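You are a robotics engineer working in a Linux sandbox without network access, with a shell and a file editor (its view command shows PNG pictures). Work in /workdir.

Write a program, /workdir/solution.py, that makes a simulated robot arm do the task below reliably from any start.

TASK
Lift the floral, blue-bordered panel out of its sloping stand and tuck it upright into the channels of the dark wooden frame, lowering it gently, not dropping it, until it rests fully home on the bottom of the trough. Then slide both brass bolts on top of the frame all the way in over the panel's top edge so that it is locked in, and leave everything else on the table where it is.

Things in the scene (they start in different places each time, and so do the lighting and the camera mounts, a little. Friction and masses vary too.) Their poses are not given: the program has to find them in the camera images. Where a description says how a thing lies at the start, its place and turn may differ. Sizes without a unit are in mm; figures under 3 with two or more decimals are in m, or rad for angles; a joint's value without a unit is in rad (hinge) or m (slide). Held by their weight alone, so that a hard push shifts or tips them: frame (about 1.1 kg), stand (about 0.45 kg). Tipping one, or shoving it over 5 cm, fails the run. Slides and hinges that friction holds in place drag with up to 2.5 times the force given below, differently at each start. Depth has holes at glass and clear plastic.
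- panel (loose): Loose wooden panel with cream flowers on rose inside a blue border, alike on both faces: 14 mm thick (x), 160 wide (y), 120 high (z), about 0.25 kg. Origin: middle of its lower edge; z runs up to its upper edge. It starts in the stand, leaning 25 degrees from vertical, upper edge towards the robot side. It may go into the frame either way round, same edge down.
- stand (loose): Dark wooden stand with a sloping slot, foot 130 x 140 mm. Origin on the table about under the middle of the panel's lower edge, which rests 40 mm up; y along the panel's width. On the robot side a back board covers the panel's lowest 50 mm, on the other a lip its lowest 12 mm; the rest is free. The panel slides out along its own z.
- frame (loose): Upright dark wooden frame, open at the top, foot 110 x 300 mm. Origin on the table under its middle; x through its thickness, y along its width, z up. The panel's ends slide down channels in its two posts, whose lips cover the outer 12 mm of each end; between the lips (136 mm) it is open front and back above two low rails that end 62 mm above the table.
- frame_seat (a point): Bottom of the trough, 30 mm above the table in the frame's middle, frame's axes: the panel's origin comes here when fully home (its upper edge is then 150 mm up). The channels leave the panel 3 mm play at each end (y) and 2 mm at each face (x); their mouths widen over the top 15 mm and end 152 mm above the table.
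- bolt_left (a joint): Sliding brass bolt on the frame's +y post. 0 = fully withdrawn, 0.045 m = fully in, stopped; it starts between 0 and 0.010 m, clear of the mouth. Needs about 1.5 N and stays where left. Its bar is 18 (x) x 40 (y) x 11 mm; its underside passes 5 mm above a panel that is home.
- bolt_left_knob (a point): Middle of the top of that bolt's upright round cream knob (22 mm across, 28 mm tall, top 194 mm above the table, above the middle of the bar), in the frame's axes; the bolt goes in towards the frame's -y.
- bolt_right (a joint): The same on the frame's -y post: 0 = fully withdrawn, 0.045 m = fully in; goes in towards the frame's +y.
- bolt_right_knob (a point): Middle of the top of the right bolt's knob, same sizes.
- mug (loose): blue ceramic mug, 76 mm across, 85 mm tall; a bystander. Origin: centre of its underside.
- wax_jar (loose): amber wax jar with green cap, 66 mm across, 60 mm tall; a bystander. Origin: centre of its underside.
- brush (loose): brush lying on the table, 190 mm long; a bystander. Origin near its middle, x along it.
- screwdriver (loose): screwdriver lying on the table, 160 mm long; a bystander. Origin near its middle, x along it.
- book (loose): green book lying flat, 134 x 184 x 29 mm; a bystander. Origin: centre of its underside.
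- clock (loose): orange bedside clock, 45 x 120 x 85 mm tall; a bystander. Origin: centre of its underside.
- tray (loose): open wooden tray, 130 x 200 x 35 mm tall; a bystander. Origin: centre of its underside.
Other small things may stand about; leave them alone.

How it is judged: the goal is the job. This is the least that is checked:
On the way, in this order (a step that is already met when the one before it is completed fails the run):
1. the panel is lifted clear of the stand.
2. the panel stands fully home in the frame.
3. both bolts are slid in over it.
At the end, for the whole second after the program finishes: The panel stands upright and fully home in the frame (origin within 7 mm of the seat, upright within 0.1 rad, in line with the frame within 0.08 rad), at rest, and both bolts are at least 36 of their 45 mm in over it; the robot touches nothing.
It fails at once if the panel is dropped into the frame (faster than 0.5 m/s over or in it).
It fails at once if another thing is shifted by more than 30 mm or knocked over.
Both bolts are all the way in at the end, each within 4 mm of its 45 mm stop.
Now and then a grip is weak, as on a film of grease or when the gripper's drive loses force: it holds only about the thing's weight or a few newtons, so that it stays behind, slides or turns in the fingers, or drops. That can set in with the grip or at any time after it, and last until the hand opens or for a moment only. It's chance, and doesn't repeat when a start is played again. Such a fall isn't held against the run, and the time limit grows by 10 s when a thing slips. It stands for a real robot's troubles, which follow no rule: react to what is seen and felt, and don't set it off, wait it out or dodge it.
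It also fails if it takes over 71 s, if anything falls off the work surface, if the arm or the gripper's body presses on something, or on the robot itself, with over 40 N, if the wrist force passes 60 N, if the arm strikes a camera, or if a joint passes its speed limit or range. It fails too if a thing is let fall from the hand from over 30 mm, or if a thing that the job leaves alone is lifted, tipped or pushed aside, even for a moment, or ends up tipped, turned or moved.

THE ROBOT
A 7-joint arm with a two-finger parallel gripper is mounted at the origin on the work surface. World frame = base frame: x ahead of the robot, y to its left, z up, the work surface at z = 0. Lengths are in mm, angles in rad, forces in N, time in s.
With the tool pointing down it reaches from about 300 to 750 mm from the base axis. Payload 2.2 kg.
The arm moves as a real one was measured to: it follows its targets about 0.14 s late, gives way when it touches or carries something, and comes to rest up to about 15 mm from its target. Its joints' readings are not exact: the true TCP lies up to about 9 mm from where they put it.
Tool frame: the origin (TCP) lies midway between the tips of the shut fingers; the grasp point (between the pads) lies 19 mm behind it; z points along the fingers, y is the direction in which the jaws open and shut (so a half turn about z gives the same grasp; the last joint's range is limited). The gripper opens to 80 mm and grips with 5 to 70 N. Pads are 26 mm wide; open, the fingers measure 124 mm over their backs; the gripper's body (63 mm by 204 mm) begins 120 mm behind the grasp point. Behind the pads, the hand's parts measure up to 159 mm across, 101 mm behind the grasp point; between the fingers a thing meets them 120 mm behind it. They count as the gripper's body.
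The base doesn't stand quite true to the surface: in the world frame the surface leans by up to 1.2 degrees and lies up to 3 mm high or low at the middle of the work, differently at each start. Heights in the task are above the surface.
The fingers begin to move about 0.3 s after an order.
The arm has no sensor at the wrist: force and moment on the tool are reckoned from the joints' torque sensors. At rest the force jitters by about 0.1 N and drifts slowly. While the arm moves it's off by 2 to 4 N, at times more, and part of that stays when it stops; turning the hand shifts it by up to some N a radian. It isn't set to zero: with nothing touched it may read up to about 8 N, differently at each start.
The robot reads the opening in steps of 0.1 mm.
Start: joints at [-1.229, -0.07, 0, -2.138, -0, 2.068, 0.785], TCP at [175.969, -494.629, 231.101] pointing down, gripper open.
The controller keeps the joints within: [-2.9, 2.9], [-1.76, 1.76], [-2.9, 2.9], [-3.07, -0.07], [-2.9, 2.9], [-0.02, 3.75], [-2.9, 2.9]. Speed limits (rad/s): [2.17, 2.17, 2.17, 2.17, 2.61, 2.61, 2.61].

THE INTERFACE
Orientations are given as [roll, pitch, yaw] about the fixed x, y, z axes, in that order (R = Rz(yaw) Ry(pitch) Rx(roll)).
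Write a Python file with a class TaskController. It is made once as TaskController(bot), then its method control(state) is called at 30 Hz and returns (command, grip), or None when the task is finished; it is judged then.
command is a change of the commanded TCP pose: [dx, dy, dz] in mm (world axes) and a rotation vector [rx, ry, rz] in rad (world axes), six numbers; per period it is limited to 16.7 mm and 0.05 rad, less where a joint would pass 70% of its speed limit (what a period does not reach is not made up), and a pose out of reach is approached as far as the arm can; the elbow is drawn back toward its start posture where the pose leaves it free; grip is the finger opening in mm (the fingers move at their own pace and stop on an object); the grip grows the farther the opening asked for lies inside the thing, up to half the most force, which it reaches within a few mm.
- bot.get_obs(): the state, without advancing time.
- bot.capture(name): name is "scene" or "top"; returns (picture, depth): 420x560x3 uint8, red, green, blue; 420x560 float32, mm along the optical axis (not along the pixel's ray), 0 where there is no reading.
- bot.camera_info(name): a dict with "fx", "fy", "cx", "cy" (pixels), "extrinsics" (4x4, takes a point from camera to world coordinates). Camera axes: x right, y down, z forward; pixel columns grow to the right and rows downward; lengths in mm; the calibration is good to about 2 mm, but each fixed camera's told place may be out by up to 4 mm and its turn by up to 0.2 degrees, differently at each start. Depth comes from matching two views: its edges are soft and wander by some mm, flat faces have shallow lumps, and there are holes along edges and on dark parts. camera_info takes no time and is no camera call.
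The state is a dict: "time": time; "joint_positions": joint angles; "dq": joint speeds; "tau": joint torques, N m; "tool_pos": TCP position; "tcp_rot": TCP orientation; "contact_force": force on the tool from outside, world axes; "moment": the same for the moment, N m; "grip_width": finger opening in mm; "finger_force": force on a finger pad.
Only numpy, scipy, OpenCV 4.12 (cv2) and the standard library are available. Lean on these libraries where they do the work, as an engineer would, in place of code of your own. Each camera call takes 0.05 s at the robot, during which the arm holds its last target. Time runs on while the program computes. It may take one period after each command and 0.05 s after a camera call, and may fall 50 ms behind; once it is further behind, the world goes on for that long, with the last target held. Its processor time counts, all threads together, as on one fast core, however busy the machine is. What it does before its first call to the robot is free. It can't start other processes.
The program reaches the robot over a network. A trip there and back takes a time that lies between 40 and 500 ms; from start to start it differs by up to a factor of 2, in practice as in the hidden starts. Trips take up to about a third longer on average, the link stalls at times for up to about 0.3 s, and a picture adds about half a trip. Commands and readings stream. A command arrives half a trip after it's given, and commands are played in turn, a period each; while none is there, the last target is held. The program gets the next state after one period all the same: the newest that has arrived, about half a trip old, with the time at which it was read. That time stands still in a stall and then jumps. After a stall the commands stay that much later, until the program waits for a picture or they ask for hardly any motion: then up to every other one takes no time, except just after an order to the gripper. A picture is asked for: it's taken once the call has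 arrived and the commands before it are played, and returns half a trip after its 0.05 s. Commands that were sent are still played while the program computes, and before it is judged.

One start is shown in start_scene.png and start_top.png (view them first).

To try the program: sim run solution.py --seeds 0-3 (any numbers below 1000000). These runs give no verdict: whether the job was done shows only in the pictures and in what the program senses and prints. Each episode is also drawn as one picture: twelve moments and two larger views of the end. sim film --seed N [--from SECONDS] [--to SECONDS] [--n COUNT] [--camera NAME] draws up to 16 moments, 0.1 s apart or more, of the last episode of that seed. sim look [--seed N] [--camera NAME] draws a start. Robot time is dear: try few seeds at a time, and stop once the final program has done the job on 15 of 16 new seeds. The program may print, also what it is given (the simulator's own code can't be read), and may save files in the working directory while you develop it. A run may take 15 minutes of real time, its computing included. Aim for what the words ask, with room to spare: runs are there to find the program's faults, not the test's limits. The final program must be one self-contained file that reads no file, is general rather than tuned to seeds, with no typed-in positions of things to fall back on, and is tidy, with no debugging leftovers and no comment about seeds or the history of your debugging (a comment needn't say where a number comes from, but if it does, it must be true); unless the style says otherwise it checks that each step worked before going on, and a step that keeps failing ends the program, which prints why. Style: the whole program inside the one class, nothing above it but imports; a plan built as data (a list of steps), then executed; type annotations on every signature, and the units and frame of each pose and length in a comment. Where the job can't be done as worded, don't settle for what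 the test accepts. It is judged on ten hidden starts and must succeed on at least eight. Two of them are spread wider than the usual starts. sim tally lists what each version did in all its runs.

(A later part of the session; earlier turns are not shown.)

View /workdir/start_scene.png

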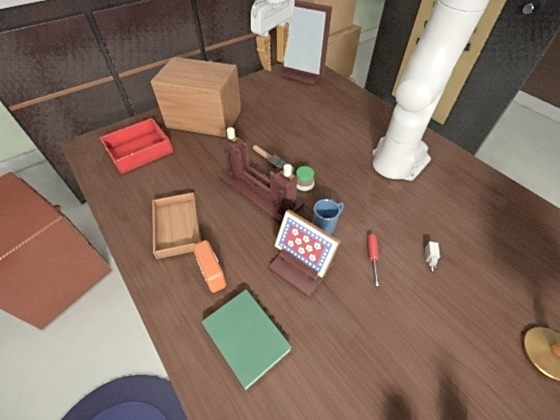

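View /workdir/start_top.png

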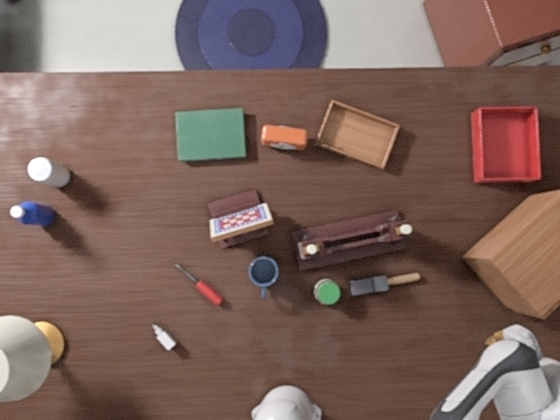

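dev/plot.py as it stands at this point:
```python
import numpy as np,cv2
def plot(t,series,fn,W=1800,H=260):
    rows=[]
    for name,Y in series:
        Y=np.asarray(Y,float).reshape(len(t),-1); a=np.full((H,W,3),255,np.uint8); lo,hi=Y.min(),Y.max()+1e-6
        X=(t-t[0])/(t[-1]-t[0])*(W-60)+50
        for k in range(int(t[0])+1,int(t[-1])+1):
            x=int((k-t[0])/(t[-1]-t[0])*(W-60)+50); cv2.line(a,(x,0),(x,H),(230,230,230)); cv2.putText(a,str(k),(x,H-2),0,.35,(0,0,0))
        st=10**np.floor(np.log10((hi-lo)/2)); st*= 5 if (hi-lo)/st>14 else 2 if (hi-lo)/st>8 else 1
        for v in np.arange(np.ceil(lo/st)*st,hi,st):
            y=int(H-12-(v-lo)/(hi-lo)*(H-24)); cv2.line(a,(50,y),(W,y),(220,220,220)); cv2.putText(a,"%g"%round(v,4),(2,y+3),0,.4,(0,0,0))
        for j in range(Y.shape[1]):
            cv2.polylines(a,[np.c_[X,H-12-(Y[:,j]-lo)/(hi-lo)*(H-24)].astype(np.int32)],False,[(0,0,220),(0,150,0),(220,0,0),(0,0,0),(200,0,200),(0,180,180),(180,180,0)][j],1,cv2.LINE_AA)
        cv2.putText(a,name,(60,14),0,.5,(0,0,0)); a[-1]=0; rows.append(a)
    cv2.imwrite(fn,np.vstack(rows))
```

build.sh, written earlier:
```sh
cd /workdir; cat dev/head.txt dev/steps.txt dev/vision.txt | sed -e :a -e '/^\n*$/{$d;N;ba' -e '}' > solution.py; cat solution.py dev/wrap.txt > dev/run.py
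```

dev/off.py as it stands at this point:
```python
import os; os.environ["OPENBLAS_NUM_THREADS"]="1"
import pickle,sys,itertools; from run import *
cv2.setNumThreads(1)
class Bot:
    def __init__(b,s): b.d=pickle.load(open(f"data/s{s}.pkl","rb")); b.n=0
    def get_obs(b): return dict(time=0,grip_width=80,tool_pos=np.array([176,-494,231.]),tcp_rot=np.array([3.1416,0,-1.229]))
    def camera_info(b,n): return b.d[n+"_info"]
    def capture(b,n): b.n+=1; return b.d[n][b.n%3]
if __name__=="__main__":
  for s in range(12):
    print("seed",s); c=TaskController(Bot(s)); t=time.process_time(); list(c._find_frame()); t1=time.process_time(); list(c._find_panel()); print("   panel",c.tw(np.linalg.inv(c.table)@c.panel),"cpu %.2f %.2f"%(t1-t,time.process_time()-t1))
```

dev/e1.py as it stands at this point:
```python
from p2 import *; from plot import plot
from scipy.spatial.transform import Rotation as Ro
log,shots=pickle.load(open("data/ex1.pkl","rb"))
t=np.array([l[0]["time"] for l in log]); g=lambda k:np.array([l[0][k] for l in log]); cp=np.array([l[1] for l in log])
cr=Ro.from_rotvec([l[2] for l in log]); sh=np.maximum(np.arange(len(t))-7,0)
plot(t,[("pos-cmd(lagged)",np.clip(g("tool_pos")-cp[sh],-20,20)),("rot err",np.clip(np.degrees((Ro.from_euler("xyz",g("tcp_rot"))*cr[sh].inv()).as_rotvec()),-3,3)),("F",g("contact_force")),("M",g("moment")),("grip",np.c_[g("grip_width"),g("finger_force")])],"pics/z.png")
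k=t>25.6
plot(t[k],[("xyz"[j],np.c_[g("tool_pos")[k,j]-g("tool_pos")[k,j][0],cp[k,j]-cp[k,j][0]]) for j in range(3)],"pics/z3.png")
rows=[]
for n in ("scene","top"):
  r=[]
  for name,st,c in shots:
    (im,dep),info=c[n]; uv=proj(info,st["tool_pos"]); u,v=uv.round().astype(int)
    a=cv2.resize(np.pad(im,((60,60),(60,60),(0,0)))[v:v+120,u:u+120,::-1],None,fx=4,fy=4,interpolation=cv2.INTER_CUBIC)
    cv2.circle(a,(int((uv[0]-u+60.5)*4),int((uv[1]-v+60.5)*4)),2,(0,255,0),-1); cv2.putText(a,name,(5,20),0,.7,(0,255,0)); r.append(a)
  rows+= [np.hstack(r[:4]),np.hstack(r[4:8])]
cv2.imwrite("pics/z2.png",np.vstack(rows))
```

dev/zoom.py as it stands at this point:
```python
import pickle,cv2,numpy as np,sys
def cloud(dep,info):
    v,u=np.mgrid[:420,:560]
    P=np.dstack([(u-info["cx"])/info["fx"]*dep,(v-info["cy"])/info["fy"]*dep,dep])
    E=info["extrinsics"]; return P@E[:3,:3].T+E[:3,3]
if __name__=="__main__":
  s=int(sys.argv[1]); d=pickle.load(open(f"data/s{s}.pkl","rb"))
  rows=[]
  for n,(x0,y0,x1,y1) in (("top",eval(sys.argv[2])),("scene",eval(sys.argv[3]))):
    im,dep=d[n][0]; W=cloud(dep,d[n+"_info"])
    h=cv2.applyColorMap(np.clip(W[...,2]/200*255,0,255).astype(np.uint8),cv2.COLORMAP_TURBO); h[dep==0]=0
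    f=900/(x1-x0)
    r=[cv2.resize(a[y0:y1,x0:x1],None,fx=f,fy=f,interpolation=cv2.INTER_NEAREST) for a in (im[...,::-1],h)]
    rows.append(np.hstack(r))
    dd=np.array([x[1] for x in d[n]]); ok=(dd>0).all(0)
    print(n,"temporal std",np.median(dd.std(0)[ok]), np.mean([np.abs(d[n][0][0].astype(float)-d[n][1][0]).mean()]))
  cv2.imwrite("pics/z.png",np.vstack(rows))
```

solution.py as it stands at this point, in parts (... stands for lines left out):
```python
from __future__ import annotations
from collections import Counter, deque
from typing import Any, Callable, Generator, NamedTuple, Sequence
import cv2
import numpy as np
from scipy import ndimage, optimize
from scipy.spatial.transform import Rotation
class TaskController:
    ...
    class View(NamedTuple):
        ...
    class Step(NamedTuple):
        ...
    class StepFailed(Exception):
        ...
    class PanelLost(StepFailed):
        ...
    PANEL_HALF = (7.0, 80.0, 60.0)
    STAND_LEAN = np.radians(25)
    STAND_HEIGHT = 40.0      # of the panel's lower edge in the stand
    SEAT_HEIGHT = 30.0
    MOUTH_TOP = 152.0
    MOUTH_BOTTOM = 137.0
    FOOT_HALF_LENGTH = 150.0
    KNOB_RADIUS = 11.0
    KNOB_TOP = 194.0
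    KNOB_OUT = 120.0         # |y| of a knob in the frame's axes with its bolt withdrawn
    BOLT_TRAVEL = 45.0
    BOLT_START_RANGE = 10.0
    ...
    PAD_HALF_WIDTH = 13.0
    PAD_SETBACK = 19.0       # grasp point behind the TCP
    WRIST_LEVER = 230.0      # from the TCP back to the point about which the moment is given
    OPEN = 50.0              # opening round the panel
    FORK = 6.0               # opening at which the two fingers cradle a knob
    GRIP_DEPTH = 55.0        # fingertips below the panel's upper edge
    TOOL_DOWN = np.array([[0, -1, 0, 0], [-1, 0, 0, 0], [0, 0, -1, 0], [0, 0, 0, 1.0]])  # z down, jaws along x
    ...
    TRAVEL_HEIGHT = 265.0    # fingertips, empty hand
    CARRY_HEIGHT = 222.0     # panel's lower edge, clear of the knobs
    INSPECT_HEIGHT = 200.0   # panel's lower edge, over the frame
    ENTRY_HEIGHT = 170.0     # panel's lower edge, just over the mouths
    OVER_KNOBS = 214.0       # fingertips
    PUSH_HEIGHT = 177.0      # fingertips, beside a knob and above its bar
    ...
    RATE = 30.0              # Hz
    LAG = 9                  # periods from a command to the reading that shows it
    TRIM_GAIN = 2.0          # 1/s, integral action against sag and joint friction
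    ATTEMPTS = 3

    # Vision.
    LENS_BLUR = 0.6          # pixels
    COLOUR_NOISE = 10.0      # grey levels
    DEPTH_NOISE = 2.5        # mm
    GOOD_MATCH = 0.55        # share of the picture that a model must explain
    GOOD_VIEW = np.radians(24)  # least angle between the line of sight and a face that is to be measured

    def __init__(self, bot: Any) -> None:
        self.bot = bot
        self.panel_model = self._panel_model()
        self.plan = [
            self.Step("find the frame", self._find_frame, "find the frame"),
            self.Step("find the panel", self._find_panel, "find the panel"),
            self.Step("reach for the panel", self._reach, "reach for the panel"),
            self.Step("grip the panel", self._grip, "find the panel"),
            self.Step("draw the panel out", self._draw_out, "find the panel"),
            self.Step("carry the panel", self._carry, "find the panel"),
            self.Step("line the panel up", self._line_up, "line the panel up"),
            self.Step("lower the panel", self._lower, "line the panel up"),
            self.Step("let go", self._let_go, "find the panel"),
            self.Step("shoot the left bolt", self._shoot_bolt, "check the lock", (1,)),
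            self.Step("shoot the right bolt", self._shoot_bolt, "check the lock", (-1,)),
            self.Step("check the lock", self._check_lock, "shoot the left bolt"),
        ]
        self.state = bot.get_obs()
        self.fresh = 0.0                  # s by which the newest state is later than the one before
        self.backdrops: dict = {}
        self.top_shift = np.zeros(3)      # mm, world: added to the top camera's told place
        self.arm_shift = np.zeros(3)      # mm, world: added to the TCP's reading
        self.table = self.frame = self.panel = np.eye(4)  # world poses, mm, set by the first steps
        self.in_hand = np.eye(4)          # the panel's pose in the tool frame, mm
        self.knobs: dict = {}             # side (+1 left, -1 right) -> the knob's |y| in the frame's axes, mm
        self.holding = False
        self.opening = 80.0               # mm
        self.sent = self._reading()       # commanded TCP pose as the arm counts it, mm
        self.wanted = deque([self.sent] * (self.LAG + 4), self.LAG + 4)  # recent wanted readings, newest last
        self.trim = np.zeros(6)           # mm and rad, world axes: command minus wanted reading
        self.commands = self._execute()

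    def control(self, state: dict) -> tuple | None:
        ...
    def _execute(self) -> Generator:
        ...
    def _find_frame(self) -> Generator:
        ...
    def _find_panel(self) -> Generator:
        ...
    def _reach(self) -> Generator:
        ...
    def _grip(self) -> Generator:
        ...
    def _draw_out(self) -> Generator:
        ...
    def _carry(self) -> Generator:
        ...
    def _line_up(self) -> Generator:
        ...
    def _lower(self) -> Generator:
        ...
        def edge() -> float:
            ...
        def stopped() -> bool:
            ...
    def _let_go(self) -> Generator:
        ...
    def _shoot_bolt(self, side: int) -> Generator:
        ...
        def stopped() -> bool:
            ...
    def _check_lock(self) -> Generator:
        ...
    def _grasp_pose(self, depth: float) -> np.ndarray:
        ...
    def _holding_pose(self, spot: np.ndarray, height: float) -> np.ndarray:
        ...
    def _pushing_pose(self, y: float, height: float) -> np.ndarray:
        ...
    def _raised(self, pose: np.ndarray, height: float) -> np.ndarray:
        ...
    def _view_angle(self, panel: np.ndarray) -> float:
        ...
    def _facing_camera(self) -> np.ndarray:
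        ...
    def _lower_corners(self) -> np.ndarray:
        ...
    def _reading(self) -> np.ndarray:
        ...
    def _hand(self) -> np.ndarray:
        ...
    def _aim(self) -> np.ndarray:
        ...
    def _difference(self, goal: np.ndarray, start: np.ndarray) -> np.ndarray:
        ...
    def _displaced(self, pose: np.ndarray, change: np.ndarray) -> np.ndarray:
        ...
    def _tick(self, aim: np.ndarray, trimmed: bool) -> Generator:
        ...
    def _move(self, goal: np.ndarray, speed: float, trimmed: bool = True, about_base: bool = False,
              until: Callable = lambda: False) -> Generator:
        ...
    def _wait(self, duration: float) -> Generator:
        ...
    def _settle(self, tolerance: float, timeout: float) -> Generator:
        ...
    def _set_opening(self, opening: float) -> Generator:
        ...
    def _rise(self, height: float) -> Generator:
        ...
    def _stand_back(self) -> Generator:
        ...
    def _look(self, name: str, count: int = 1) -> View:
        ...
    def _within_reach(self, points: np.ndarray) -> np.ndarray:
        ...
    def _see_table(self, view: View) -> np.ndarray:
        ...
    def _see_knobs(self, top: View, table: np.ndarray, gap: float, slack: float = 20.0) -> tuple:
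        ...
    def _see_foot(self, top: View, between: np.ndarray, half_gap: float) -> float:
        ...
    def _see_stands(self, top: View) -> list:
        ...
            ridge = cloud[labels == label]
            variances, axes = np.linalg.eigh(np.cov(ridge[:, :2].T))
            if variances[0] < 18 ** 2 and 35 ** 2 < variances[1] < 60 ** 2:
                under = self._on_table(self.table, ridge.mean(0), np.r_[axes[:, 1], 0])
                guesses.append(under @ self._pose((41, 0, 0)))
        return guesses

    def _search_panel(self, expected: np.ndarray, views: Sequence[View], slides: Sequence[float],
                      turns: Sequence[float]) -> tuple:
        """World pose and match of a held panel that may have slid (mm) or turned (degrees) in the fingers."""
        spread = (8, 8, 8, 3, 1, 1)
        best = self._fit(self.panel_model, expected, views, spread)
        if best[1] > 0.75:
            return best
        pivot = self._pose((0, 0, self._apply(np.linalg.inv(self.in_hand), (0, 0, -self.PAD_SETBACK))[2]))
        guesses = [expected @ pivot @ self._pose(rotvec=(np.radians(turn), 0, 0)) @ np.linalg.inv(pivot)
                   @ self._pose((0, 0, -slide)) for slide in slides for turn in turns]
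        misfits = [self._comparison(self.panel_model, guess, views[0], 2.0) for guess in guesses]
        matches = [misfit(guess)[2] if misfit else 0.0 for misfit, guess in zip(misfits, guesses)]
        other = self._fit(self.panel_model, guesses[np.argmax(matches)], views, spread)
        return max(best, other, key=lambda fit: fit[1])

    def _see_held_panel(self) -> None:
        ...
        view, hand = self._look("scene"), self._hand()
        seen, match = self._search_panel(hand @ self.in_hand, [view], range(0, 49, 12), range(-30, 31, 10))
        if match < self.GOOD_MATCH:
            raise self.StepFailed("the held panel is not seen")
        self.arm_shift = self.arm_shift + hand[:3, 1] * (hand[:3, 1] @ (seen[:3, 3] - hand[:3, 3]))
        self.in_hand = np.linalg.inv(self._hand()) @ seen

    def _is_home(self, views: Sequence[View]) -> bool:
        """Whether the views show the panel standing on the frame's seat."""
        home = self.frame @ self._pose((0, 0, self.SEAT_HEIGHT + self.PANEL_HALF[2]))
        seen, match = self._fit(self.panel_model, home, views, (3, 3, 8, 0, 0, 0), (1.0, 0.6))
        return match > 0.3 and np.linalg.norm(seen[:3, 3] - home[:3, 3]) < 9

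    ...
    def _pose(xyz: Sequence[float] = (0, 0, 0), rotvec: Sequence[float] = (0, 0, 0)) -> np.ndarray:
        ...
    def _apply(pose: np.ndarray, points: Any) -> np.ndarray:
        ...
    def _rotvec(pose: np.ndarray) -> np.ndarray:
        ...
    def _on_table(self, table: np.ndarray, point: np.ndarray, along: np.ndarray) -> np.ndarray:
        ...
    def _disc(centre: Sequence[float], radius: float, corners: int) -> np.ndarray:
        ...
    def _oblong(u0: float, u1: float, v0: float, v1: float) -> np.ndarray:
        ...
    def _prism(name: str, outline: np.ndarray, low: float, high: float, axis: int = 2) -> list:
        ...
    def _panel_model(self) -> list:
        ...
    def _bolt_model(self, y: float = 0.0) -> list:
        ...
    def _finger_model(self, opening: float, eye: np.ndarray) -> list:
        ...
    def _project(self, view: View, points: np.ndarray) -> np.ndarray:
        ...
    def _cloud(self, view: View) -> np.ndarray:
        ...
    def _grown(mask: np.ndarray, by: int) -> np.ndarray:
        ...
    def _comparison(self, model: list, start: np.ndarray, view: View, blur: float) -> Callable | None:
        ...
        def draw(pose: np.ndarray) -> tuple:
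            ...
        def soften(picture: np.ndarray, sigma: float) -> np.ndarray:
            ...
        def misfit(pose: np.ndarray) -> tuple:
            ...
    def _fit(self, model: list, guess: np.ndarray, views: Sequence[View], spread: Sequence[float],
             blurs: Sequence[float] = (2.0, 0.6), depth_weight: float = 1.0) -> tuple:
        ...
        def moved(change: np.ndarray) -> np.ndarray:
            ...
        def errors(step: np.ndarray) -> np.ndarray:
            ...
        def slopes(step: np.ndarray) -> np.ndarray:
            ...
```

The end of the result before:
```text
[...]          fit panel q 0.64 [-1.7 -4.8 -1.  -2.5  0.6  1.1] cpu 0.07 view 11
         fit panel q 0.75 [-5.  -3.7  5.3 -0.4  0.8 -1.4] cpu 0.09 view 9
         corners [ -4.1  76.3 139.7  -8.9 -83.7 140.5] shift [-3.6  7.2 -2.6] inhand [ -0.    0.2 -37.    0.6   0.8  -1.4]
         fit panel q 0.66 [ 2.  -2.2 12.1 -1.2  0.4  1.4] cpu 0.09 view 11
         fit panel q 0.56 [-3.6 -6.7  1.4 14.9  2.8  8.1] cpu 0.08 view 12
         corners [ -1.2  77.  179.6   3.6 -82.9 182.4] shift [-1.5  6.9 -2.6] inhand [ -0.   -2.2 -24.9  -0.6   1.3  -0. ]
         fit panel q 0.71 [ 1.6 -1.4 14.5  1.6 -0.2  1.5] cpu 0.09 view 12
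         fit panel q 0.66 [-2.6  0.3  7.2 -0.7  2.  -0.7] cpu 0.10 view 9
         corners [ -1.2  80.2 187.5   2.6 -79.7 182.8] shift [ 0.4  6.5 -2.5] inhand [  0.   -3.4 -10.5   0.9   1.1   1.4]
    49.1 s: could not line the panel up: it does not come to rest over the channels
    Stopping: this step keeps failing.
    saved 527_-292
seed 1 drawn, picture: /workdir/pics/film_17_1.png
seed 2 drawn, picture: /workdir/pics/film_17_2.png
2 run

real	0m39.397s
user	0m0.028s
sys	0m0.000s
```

```bash
cd /workdir; cat > dev/show.py <<'E'
# usage: show.py key [max] : overlays of fits + plots
import os; os.environ["OPENBLAS_NUM_THREADS"]="1"
import pickle,sys; from run import *; from plot import plot
c=object.__new__(Base); c.panel_model=c._panel_model()
def view(d,i,bg=True):
    cur,name,t,col,dep,K,T=d["shots"][i][:7]; r,cc=np.indices(dep.shape)
    b=d["shots"][0 if name=="top" else 1][3].astype(np.float32) if bg else np.zeros((420,560,0),np.float32)
    return c.View(col.astype(np.float32),dep.astype(float),b,np.dstack([cc,r,np.ones_like(r)])@np.linalg.inv(K).T,K,T)
def tile(v,T,model,label,k=4,h=55):
    u,w=c._project(v,T[:3,3]).round().astype(int)
    a=cv2.resize(np.pad(v.colour.astype(np.uint8),((200,200),(200,200),(0,0)))[w+200-h:w+200+h,u+200-h:u+200+h,::-1],None,fx=k,fy=k,interpolation=cv2.INTER_CUBIC)
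    for n,f in model:
        for p in c._project(v,c._apply(T,f)): cv2.circle(a,tuple((((p-[u-h,w-h])+.5)*k).astype(int)),1,(0,255,0),-1)
    cv2.putText(a,label,(3,15),0,.5,(0,255,255)); return a
def grid(ts,fn,n=4):
    ts=ts+[ts[0]*0]*(-len(ts)%n); cv2.imwrite(fn,np.vstack([np.hstack(ts[i:i+n]) for i in range(0,len(ts),n)]))
def plots(d,t0=0,t1=999,fn="pics/z2.png"):
    L=[l for l in d["log"] if t0<=l[0]["time"]<=t1]; t=np.array([l[0]["time"] for l in L]); Fi=np.linalg.inv(d["frame"]); R=Fi[:3,:3]
    g=lambda k:np.array([l[0][k] for l in L]); aim=np.array([(Fi@l[2])[:3,3] for l in L]); hand=np.array([(Fi@l[3])[:3,3] for l in L])
    zt=np.array([l[3][:3,2] for l in L]); Fm=np.cross(g("moment"),zt)/.23@R.T
    lag=aim[np.maximum(np.arange(len(t))-8,0)]
    plot(t,[("hand-aim(lag)",np.clip(hand-lag,-15,15)),("hand y,z",np.c_[hand[:,1].clip(-200,200),hand[:,2]]),("trim",np.array([l[4][:3] for l in L])@R.T),("F",g("contact_force")@R.T),("F from M",Fm[:,:2]),("grip",np.c_[g("grip_width"),g("finger_force")])],fn,H=230)
if __name__=="__main__":
    d=pickle.load(open("data/r_%s.pkl"%sys.argv[1],"rb")); ts=[]
    for cur,kind,n,nv,guess,T,q in d["fits"]:
        if kind=="bar" or cur=="find the panel": continue
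        i=[j for j in range(n-nv,n) if d["shots"][j][1]=="scene"][0]
        ts.append(tile(view(d,i),T,c.panel_model[:6] if kind=="panel" else c._finger_model(d["shots"][i][9],[0,1,0]),"%.1f %s %.2f"%(d["shots"][i][2],cur,q)))
    grid(ts[:12],"pics/z.png"); plots(d,*map(float,sys.argv[2:]))
E
python3 dev/show.py 527_-292; cp pics/z.png pics/z3.png; python3 dev/show.py 636_235 5 45
```

View /workdir/pics/z3.png

View /workdir/pics/z2.png

View /workdir/pics/film_17_1.png

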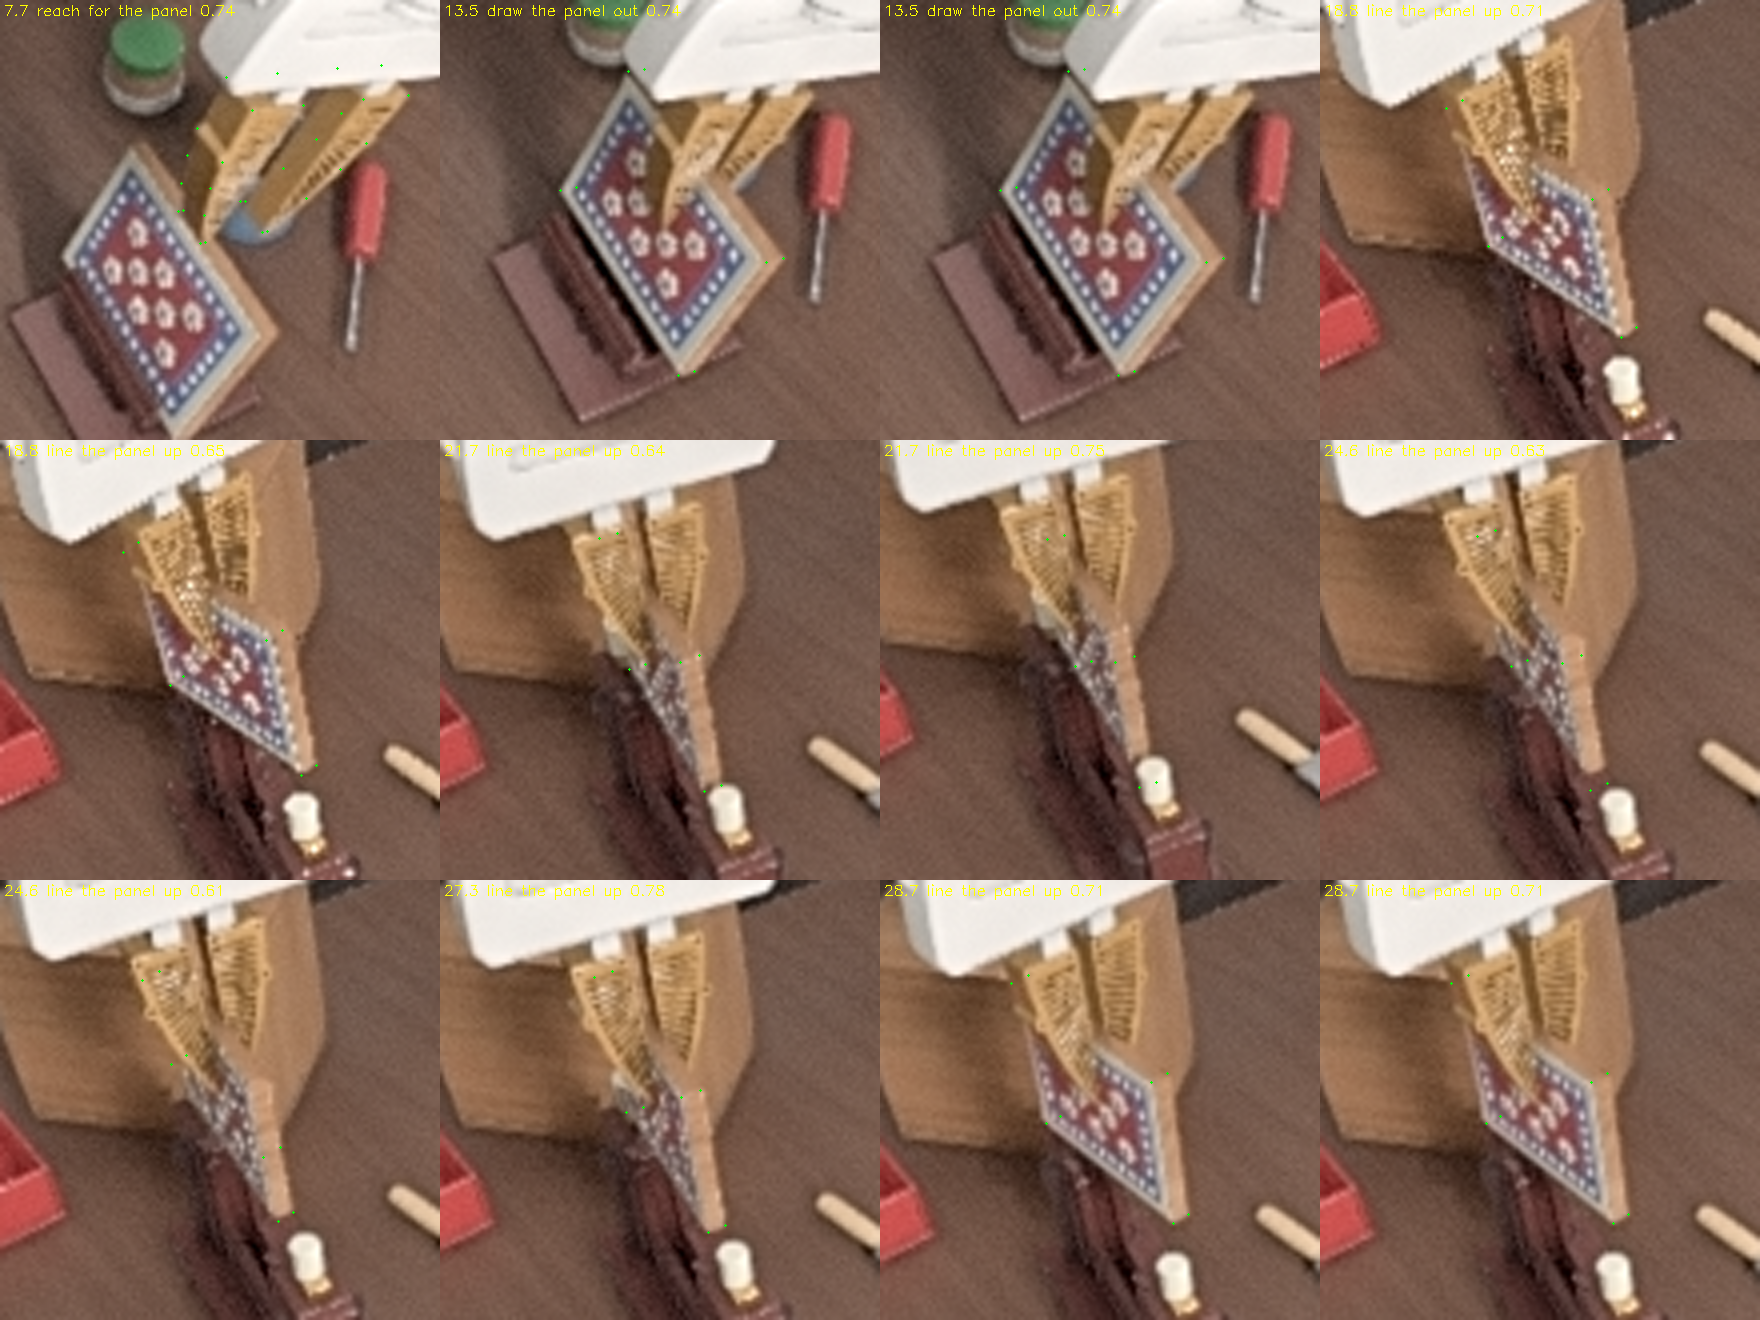

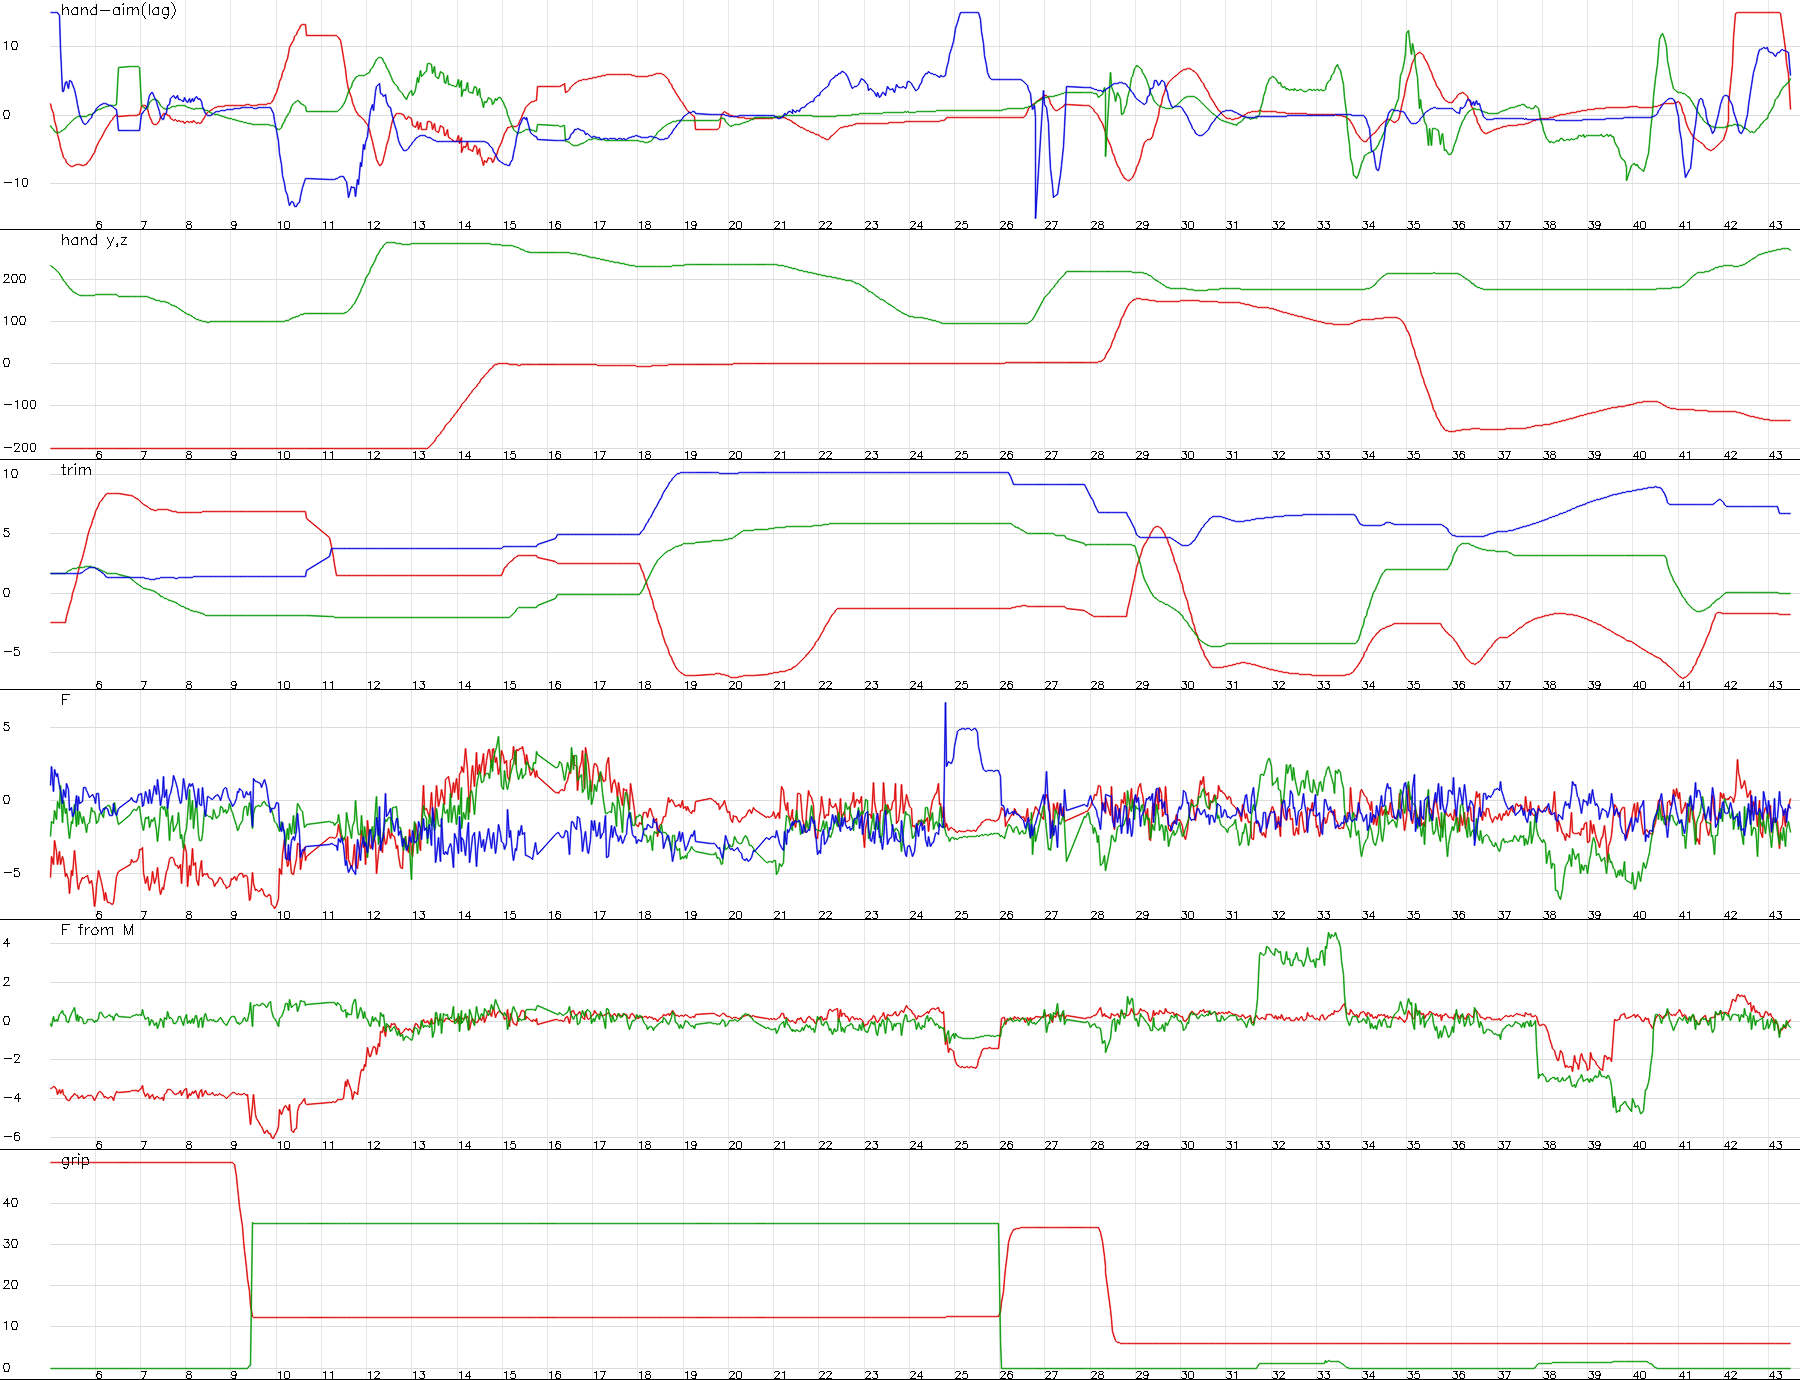

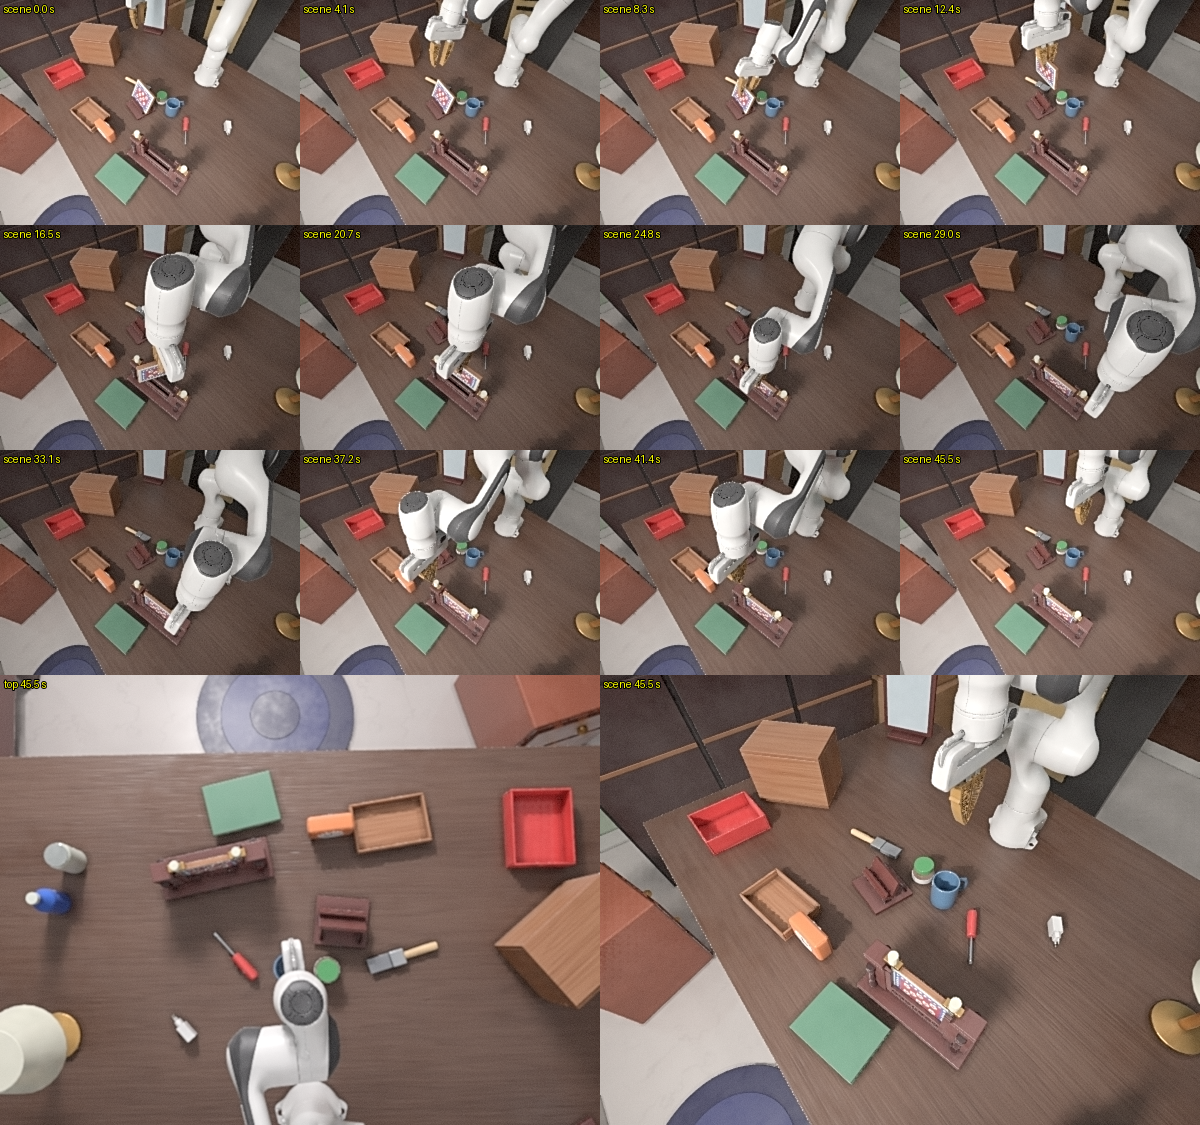

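```bash
cd /workdir; cat > dev/bolt.py <<'E'
from show import *
def moved(d):
    # displacement of stand / frame foot between the first and the last top picture
    tops=[s for s in d["shots"] if s[1]=="top"]; v0,v1=view(d,0),view(d,[i for i,s in enumerate(d["shots"]) if s[1]=="top"][-1]); v0=v0._replace(pose=v1.pose)
    S=d["panel"]@c._pose((0,0,-60))@c._pose((0,0,0),(0,np.radians(25),0))@c._pose((0,0,-40)); r=[]
    for T in (S,d["frame"]):
        x,y=np.mgrid[-90:90:.5,-180:180:.5]; uv=c._project(v0,c._apply(T,np.dstack([x,y,0*x+10]))).astype(np.float32)
        a=[cv2.remap(v.colour,uv,None,cv2.INTER_CUBIC).mean(2) for v in (v0,v1)]; a=[np.clip(k/np.median(k)*130,0,255) for k in a]
        r.append(np.dstack([a[0],a[0],a[1]]).astype(np.uint8))
    return np.hstack(r)
if __name__=="__main__":
  ims=[]
  for key in sys.argv[1:]:
    d=pickle.load(open("data/r_%s.pkl"%key,"rb")); Fi=np.linalg.inv(d["frame"]); ims.append(moved(d))
    for nm in ("shoot the left bolt","shoot the right bolt"):
        L=[l for l in d["log"] if l[1]==nm]
        print(nm," ".join("%.0f:%.1f"%((Fi@l[3])[1,3],(Fi[:3,:3]@np.cross(l[0]["moment"],l[3][:3,2])/.23)[1]) for l in L[-115:]))
  cv2.imwrite("pics/z.png",np.vstack(ims))
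E
python3 dev/bolt.py 636_235
```

View /workdir/pics/z.png

```text
shoot the left bolt 148:0.1 148:-0.0 149:0.0 149:-0.2 149:-0.5 149:-0.4 149:-0.1 149:-0.1 149:0.3 149:0.4 149:0.4 149:0.4 149:0.3 149:0.1 149:0.1 149:0.3 148:0.4 148:0.3 148:0.3 148:0.4 148:0.3 147:0.5 147:0.4 147:0.4 147:0.5 147:0.4 146:-0.0 146:0.0 146:-0.0 146:0.3 146:0.2 146:0.0 146:0.1 146:0.2 146:0.2 145:0.3 145:0.3 145:0.3 145:0.3 145:0.2 145:0.0 144:0.1 143:0.1 143:0.0 142:-0.0 141:-0.2 140:-0.3 139:0.0 138:0.2 137:-0.2 136:-0.3 136:-0.0 135:0.7 134:1.2 133:3.4 133:3.5 133:3.4 133:3.4 133:3.5 133:3.8 133:3.8 132:3.7 131:3.5 130:3.4 129:3.4 128:3.7 127:3.6 126:3.5 125:3.6 123:3.1 122:2.9 122:3.0 120:3.6 119:3.2 118:3.2 117:2.9 116:2.9 115:3.2 115:3.2 114:3.5 113:3.1 112:3.1 111:3.1 110:2.8 109:3.0 108:3.3 107:3.8 106:3.4 105:3.0 104:3.1 104:3.1 102:2.8 102:3.2 101:3.1 100:3.2 99:3.6 98:3.6 97:2.9 96:3.8 96:3.7 95:4.6 95:4.2 94:4.4 94:4.3 93:4.4 93:4.6 92:4.2 92:4.1 92:3.8 92:3.1 92:2.4 92:1.3 93:0.3 93:0.0 94:-0.2
shoot the right bolt -155:-0.6 -155:-0.4 -155:-0.4 -155:-0.5 -155:-0.5 -155:-0.6 -155:-0.7 -155:-0.6 -155:-0.8 -155:-0.7 -155:-0.9 -155:-0.6 -155:-0.4 -155:-0.4 -155:-0.2 -155:-0.2 -155:-0.2 -155:-0.3 -155:-0.3 -155:-0.1 -154:-0.0 -154:-0.1 -154:-0.1 -154:-0.2 -154:-0.3 -154:-0.1 -153:-0.3 -153:-0.1 -152:-0.0 -151:-0.3 -151:0.0 -150:-0.3 -149:-0.2 -147:0.0 -147:-1.2 -146:-3.0 -146:-2.7 -146:-2.8 -146:-2.7 -145:-2.8 -145:-2.9 -145:-3.1 -144:-3.1 -143:-3.0 -142:-2.9 -142:-2.9 -141:-2.9 -140:-3.0 -139:-2.9 -138:-3.1 -136:-3.1 -135:-2.9 -135:-3.0 -134:-3.1 -133:-3.0 -132:-2.9 -131:-2.8 -130:-3.3 -129:-3.4 -128:-3.3 -127:-3.4 -126:-3.1 -125:-3.0 -124:-2.9 -123:-2.7 -122:-3.1 -121:-3.1 -120:-3.0 -119:-2.9 -118:-3.2 -117:-2.9 -117:-3.1 -116:-3.0 -115:-2.8 -114:-2.9 -113:-2.8 -112:-2.6 -111:-2.8 -110:-2.9 -109:-2.8 -108:-3.0 -107:-2.8 -106:-2.8 -105:-3.1 -105:-3.4 -104:-4.5 -103:-3.9 -103:-4.7 -103:-4.6 -102:-4.6 -102:-4.4 -102:-4.3 -101:-4.1 -100:-4.1 -100:-4.3 -100:-4.3 -100:-4.3 -97:-4.6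 -96:-4.0 -95:-4.3 -94:-4.5 -93:-4.3 -92:-4.4 -92:-4.7 -91:-4.7 -90:-4.6 -90:-3.5 -89:-3.5 -89:-3.2 -89:-2.8 -89:-2.3 -89:-1.6 -89:-0.3 -90:0.3 -91:0.4
```

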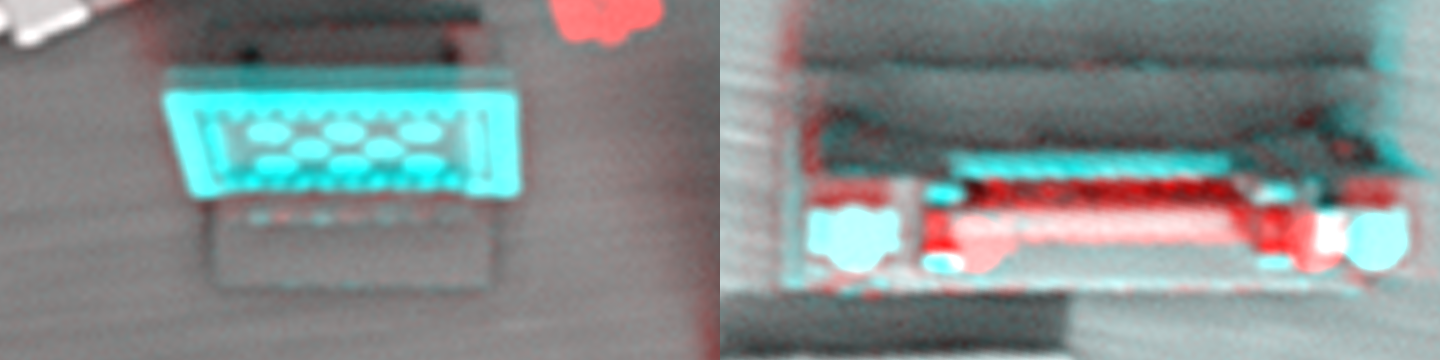

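```bash
cd /workdir; python3 - <<'E'
s=open("dev/steps.txt").read()
a=s.index("    def _search_panel"); b=s.index("    def _is_home")
s=s[:a]+'''    def _without_finger(self, view: View) -> View:
        """The view with the nearer finger given a depth of 1 mm, so that fits treat it as in the way."""
        hand, depth = self._hand(), view.depth.copy()
        fingers = self._finger_model(self.state["grip_width"], self._apply(np.linalg.inv(hand), view.pose[:3, 3]))
        corners = np.vstack([face for _, face in fingers[len(fingers) // 2:]])
        outline = cv2.convexHull(np.rint(self._project(view, self._apply(hand, corners))).astype(np.int32))
        return view._replace(depth=cv2.fillConvexPoly(depth, outline, 1.0))

    def _search_panel(self, views: Sequence[View], slides: Sequence[float], turns: Sequence[float]) -> tuple:
        """World pose and match of the held panel, which may have slid (mm) or turned (degrees) in the fingers."""
        views, spread = [self._without_finger(view) for view in views], (8, 8, 8, 3, 1, 1)
        best = self._fit(self.panel_model, self._hand() @ self.in_hand, views, spread)
        if best[1] > self.SURE_MATCH:
            return best
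        pads = self._pose((0, 0, -self.PAD_SETBACK))
        guesses = [self._hand() @ pads @ self._pose((0, 0, slide), (0, np.radians(turn), 0))
                   @ np.linalg.inv(pads) @ self.in_hand for slide in slides for turn in turns]
        misfits = [self._comparison(self.panel_model, guess, views[0], 2.0) for guess in guesses]
        matches = [misfit(guess)[2] if misfit else 0.0 for misfit, guess in zip(misfits, guesses)]
        for index in np.argsort(matches)[:-5:-1]:
            best = max(best, self._fit(self.panel_model, guesses[index], views, spread), key=lambda fit: fit[1])
            if best[1] > self.SURE_MATCH:
                break
        return best

    def _see_held_panel(self) -> None:
        """Bring the arm's shift and the panel's pose in the hand up to date.

        A slip drops the panel or swings it about the pads, so whatever else differs from the
        expected pose is put down to the arm's readings.
        """
        seen, match = self._search_panel([self._look("scene")], range(-12, 49, 12), range(-30, 31, 10))
        if match < self.GOOD_MATCH:
            raise self.StepFailed("the held panel is not seen")
        pads = (0, 0, -self.PAD_SETBACK)
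        error = self._apply(seen @ np.linalg.inv(self.in_hand), pads) - self._apply(self._hand(), pads)
        if abs(error[2]) > 6:
            error = self._hand()[:3, 1] * (self._hand()[:3, 1] @ error)
        self.arm_shift = self.arm_shift + error
        self.in_hand = np.linalg.inv(self._hand()) @ seen

'''+s[b:]
open("dev/steps.txt","w").write(s)
s=open("dev/head.txt").read()
s=s.replace("    GOOD_VIEW =","    SURE_MATCH = 0.8\n    GOOD_VIEW =")
open("dev/head.txt","w").write(s)
E
sh dev/build.sh
cat > dev/t5.py <<'E'
from show import *
cv2.setNumThreads(1)
rng=np.random.default_rng(0)
def setup(d,i):
    sh=d["shots"][i]; c._hand=lambda:sh[7]; c.state={"grip_width":sh[9]}; c.in_hand=sh[8]; c.frame=d["frame"]; return view(d,i)
tw=lambda T:np.r_[T[:3,3],np.degrees(c._rotvec(T))]
if __name__=="__main__":
 for key in sys.argv[1:]:
  d=pickle.load(open("data/r_%s.pkl"%key,"rb")); n=0
  for i,sh in enumerate(d["shots"]):
    if sh[1]!="scene" or sh[0] not in("line the panel up","draw the panel out") or n>2: continue
    n+=1; v=setup(d,i); vm=c._without_finger(v)
    T,q=c._fit(c.panel_model,sh[7]@sh[8],[vm],(8,8,8,3,1,1)); eye=c._apply(np.linalg.inv(T),v.pose[:3,3])
    print(key,sh[0],"%.1f"%sh[2],"angle %.0f"%np.degrees(np.arcsin(eye[0]/np.linalg.norm(eye))),"q %.2f"%q,tw(np.linalg.inv(sh[7]@sh[8])@T))
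    good=[];bad=[]
    for k in range(14):
        pert=c._pose(rng.normal(0,[3,4,3])+[0,0,rng.uniform(0,35)*(k>5)],np.radians([rng.uniform(-25,25)*(k>5),0,0]))
        T2,q2=c._fit(c.panel_model,T@pert,[vm],(8,8,8,3,1,1)); e=tw(np.linalg.inv(T)@T2)
        (good if np.abs(e).max()<3.5 else bad).append((e,q2,k))
    print("     good",[k for e,q,k in good],"std",np.std([e for e,q,k in good],0),"q min %.2f"%min([q for e,q,k in good]+[9]),"| bad",[(k,round(float(q),2)) for e,q,k in bad])
E
python3 dev/t5.py 636_235 527_-292
```

```text
636_235 draw the panel out 10.8 angle 38 q 0.96 [4.  1.6 0.5 0.4 0.8 0.4]
     good [0, 1, 2, 3, 4, 5, 6, 8, 9, 10, 11, 13] std [0.1 0.2 0.2 0.1 0.1 0.1] q min 0.96 | bad [(7, 0.78), (12, 0.84)]
636_235 line the panel up 16.0 angle 20 q 0.87 [ 2.5  1.4  1.7 -0.1  0.   0.5]
     good [0, 1, 2, 3, 4, 5, 7, 8, 10, 11, 12, 13] std [0.2 0.1 0.4 0.2 0.  0.1] q min 0.86 | bad [(6, 0.9), (9, 0.82)]
636_235 line the panel up 19.4 angle 19 q 0.91 [-1.3 -2.4  0.4 -0.2  0.4  0.2]
     good [0, 1, 2, 3, 4, 5, 6, 7, 8, 9, 10, 11, 12, 13] std [0.2 0.2 0.8 0.2 0.1 0.2] q min 0.88 | bad []
527_-292 draw the panel out 13.5 angle 40 q 0.78 [-0.1  0.9  1.4  0.3  0.2 -0.6]
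     good [0, 1, 2, 3, 4, 5, 6, 7, 8, 9, 10, 12] std [0.4 0.3 0.6 0.3 0.6 0.3] q min 0.71 | bad [(11, 0.32), (13, 0.03)]
527_-292 line the panel up 18.8 angle 24 q 0.80 [9.  4.3 0.3 0.8 0.1 0.3]
     good [0, 1, 2, 3, 4, 5, 6, 7, 8, 9, 10, 11, 12, 13] std [0.2 0.3 0.3 0.2 0.1 0.1] q min 0.77 | bad []
527_-292 line the panel up 21.7 angle 11 q 0.79 [-2.  -1.8 -0.6  0.4 -0.1  0.3]
     good [0, 1, 3, 4, 10, 13] std [0.9 0.8 1.9 1.4 0.4 0.5] q min 0.71 | bad [(2, 0.7), (5, 0.69), (6, 0.7), (7, 0.69), (8, 0.7), (9, 0.7), (11, 0.7), (12, 0.72)]
```

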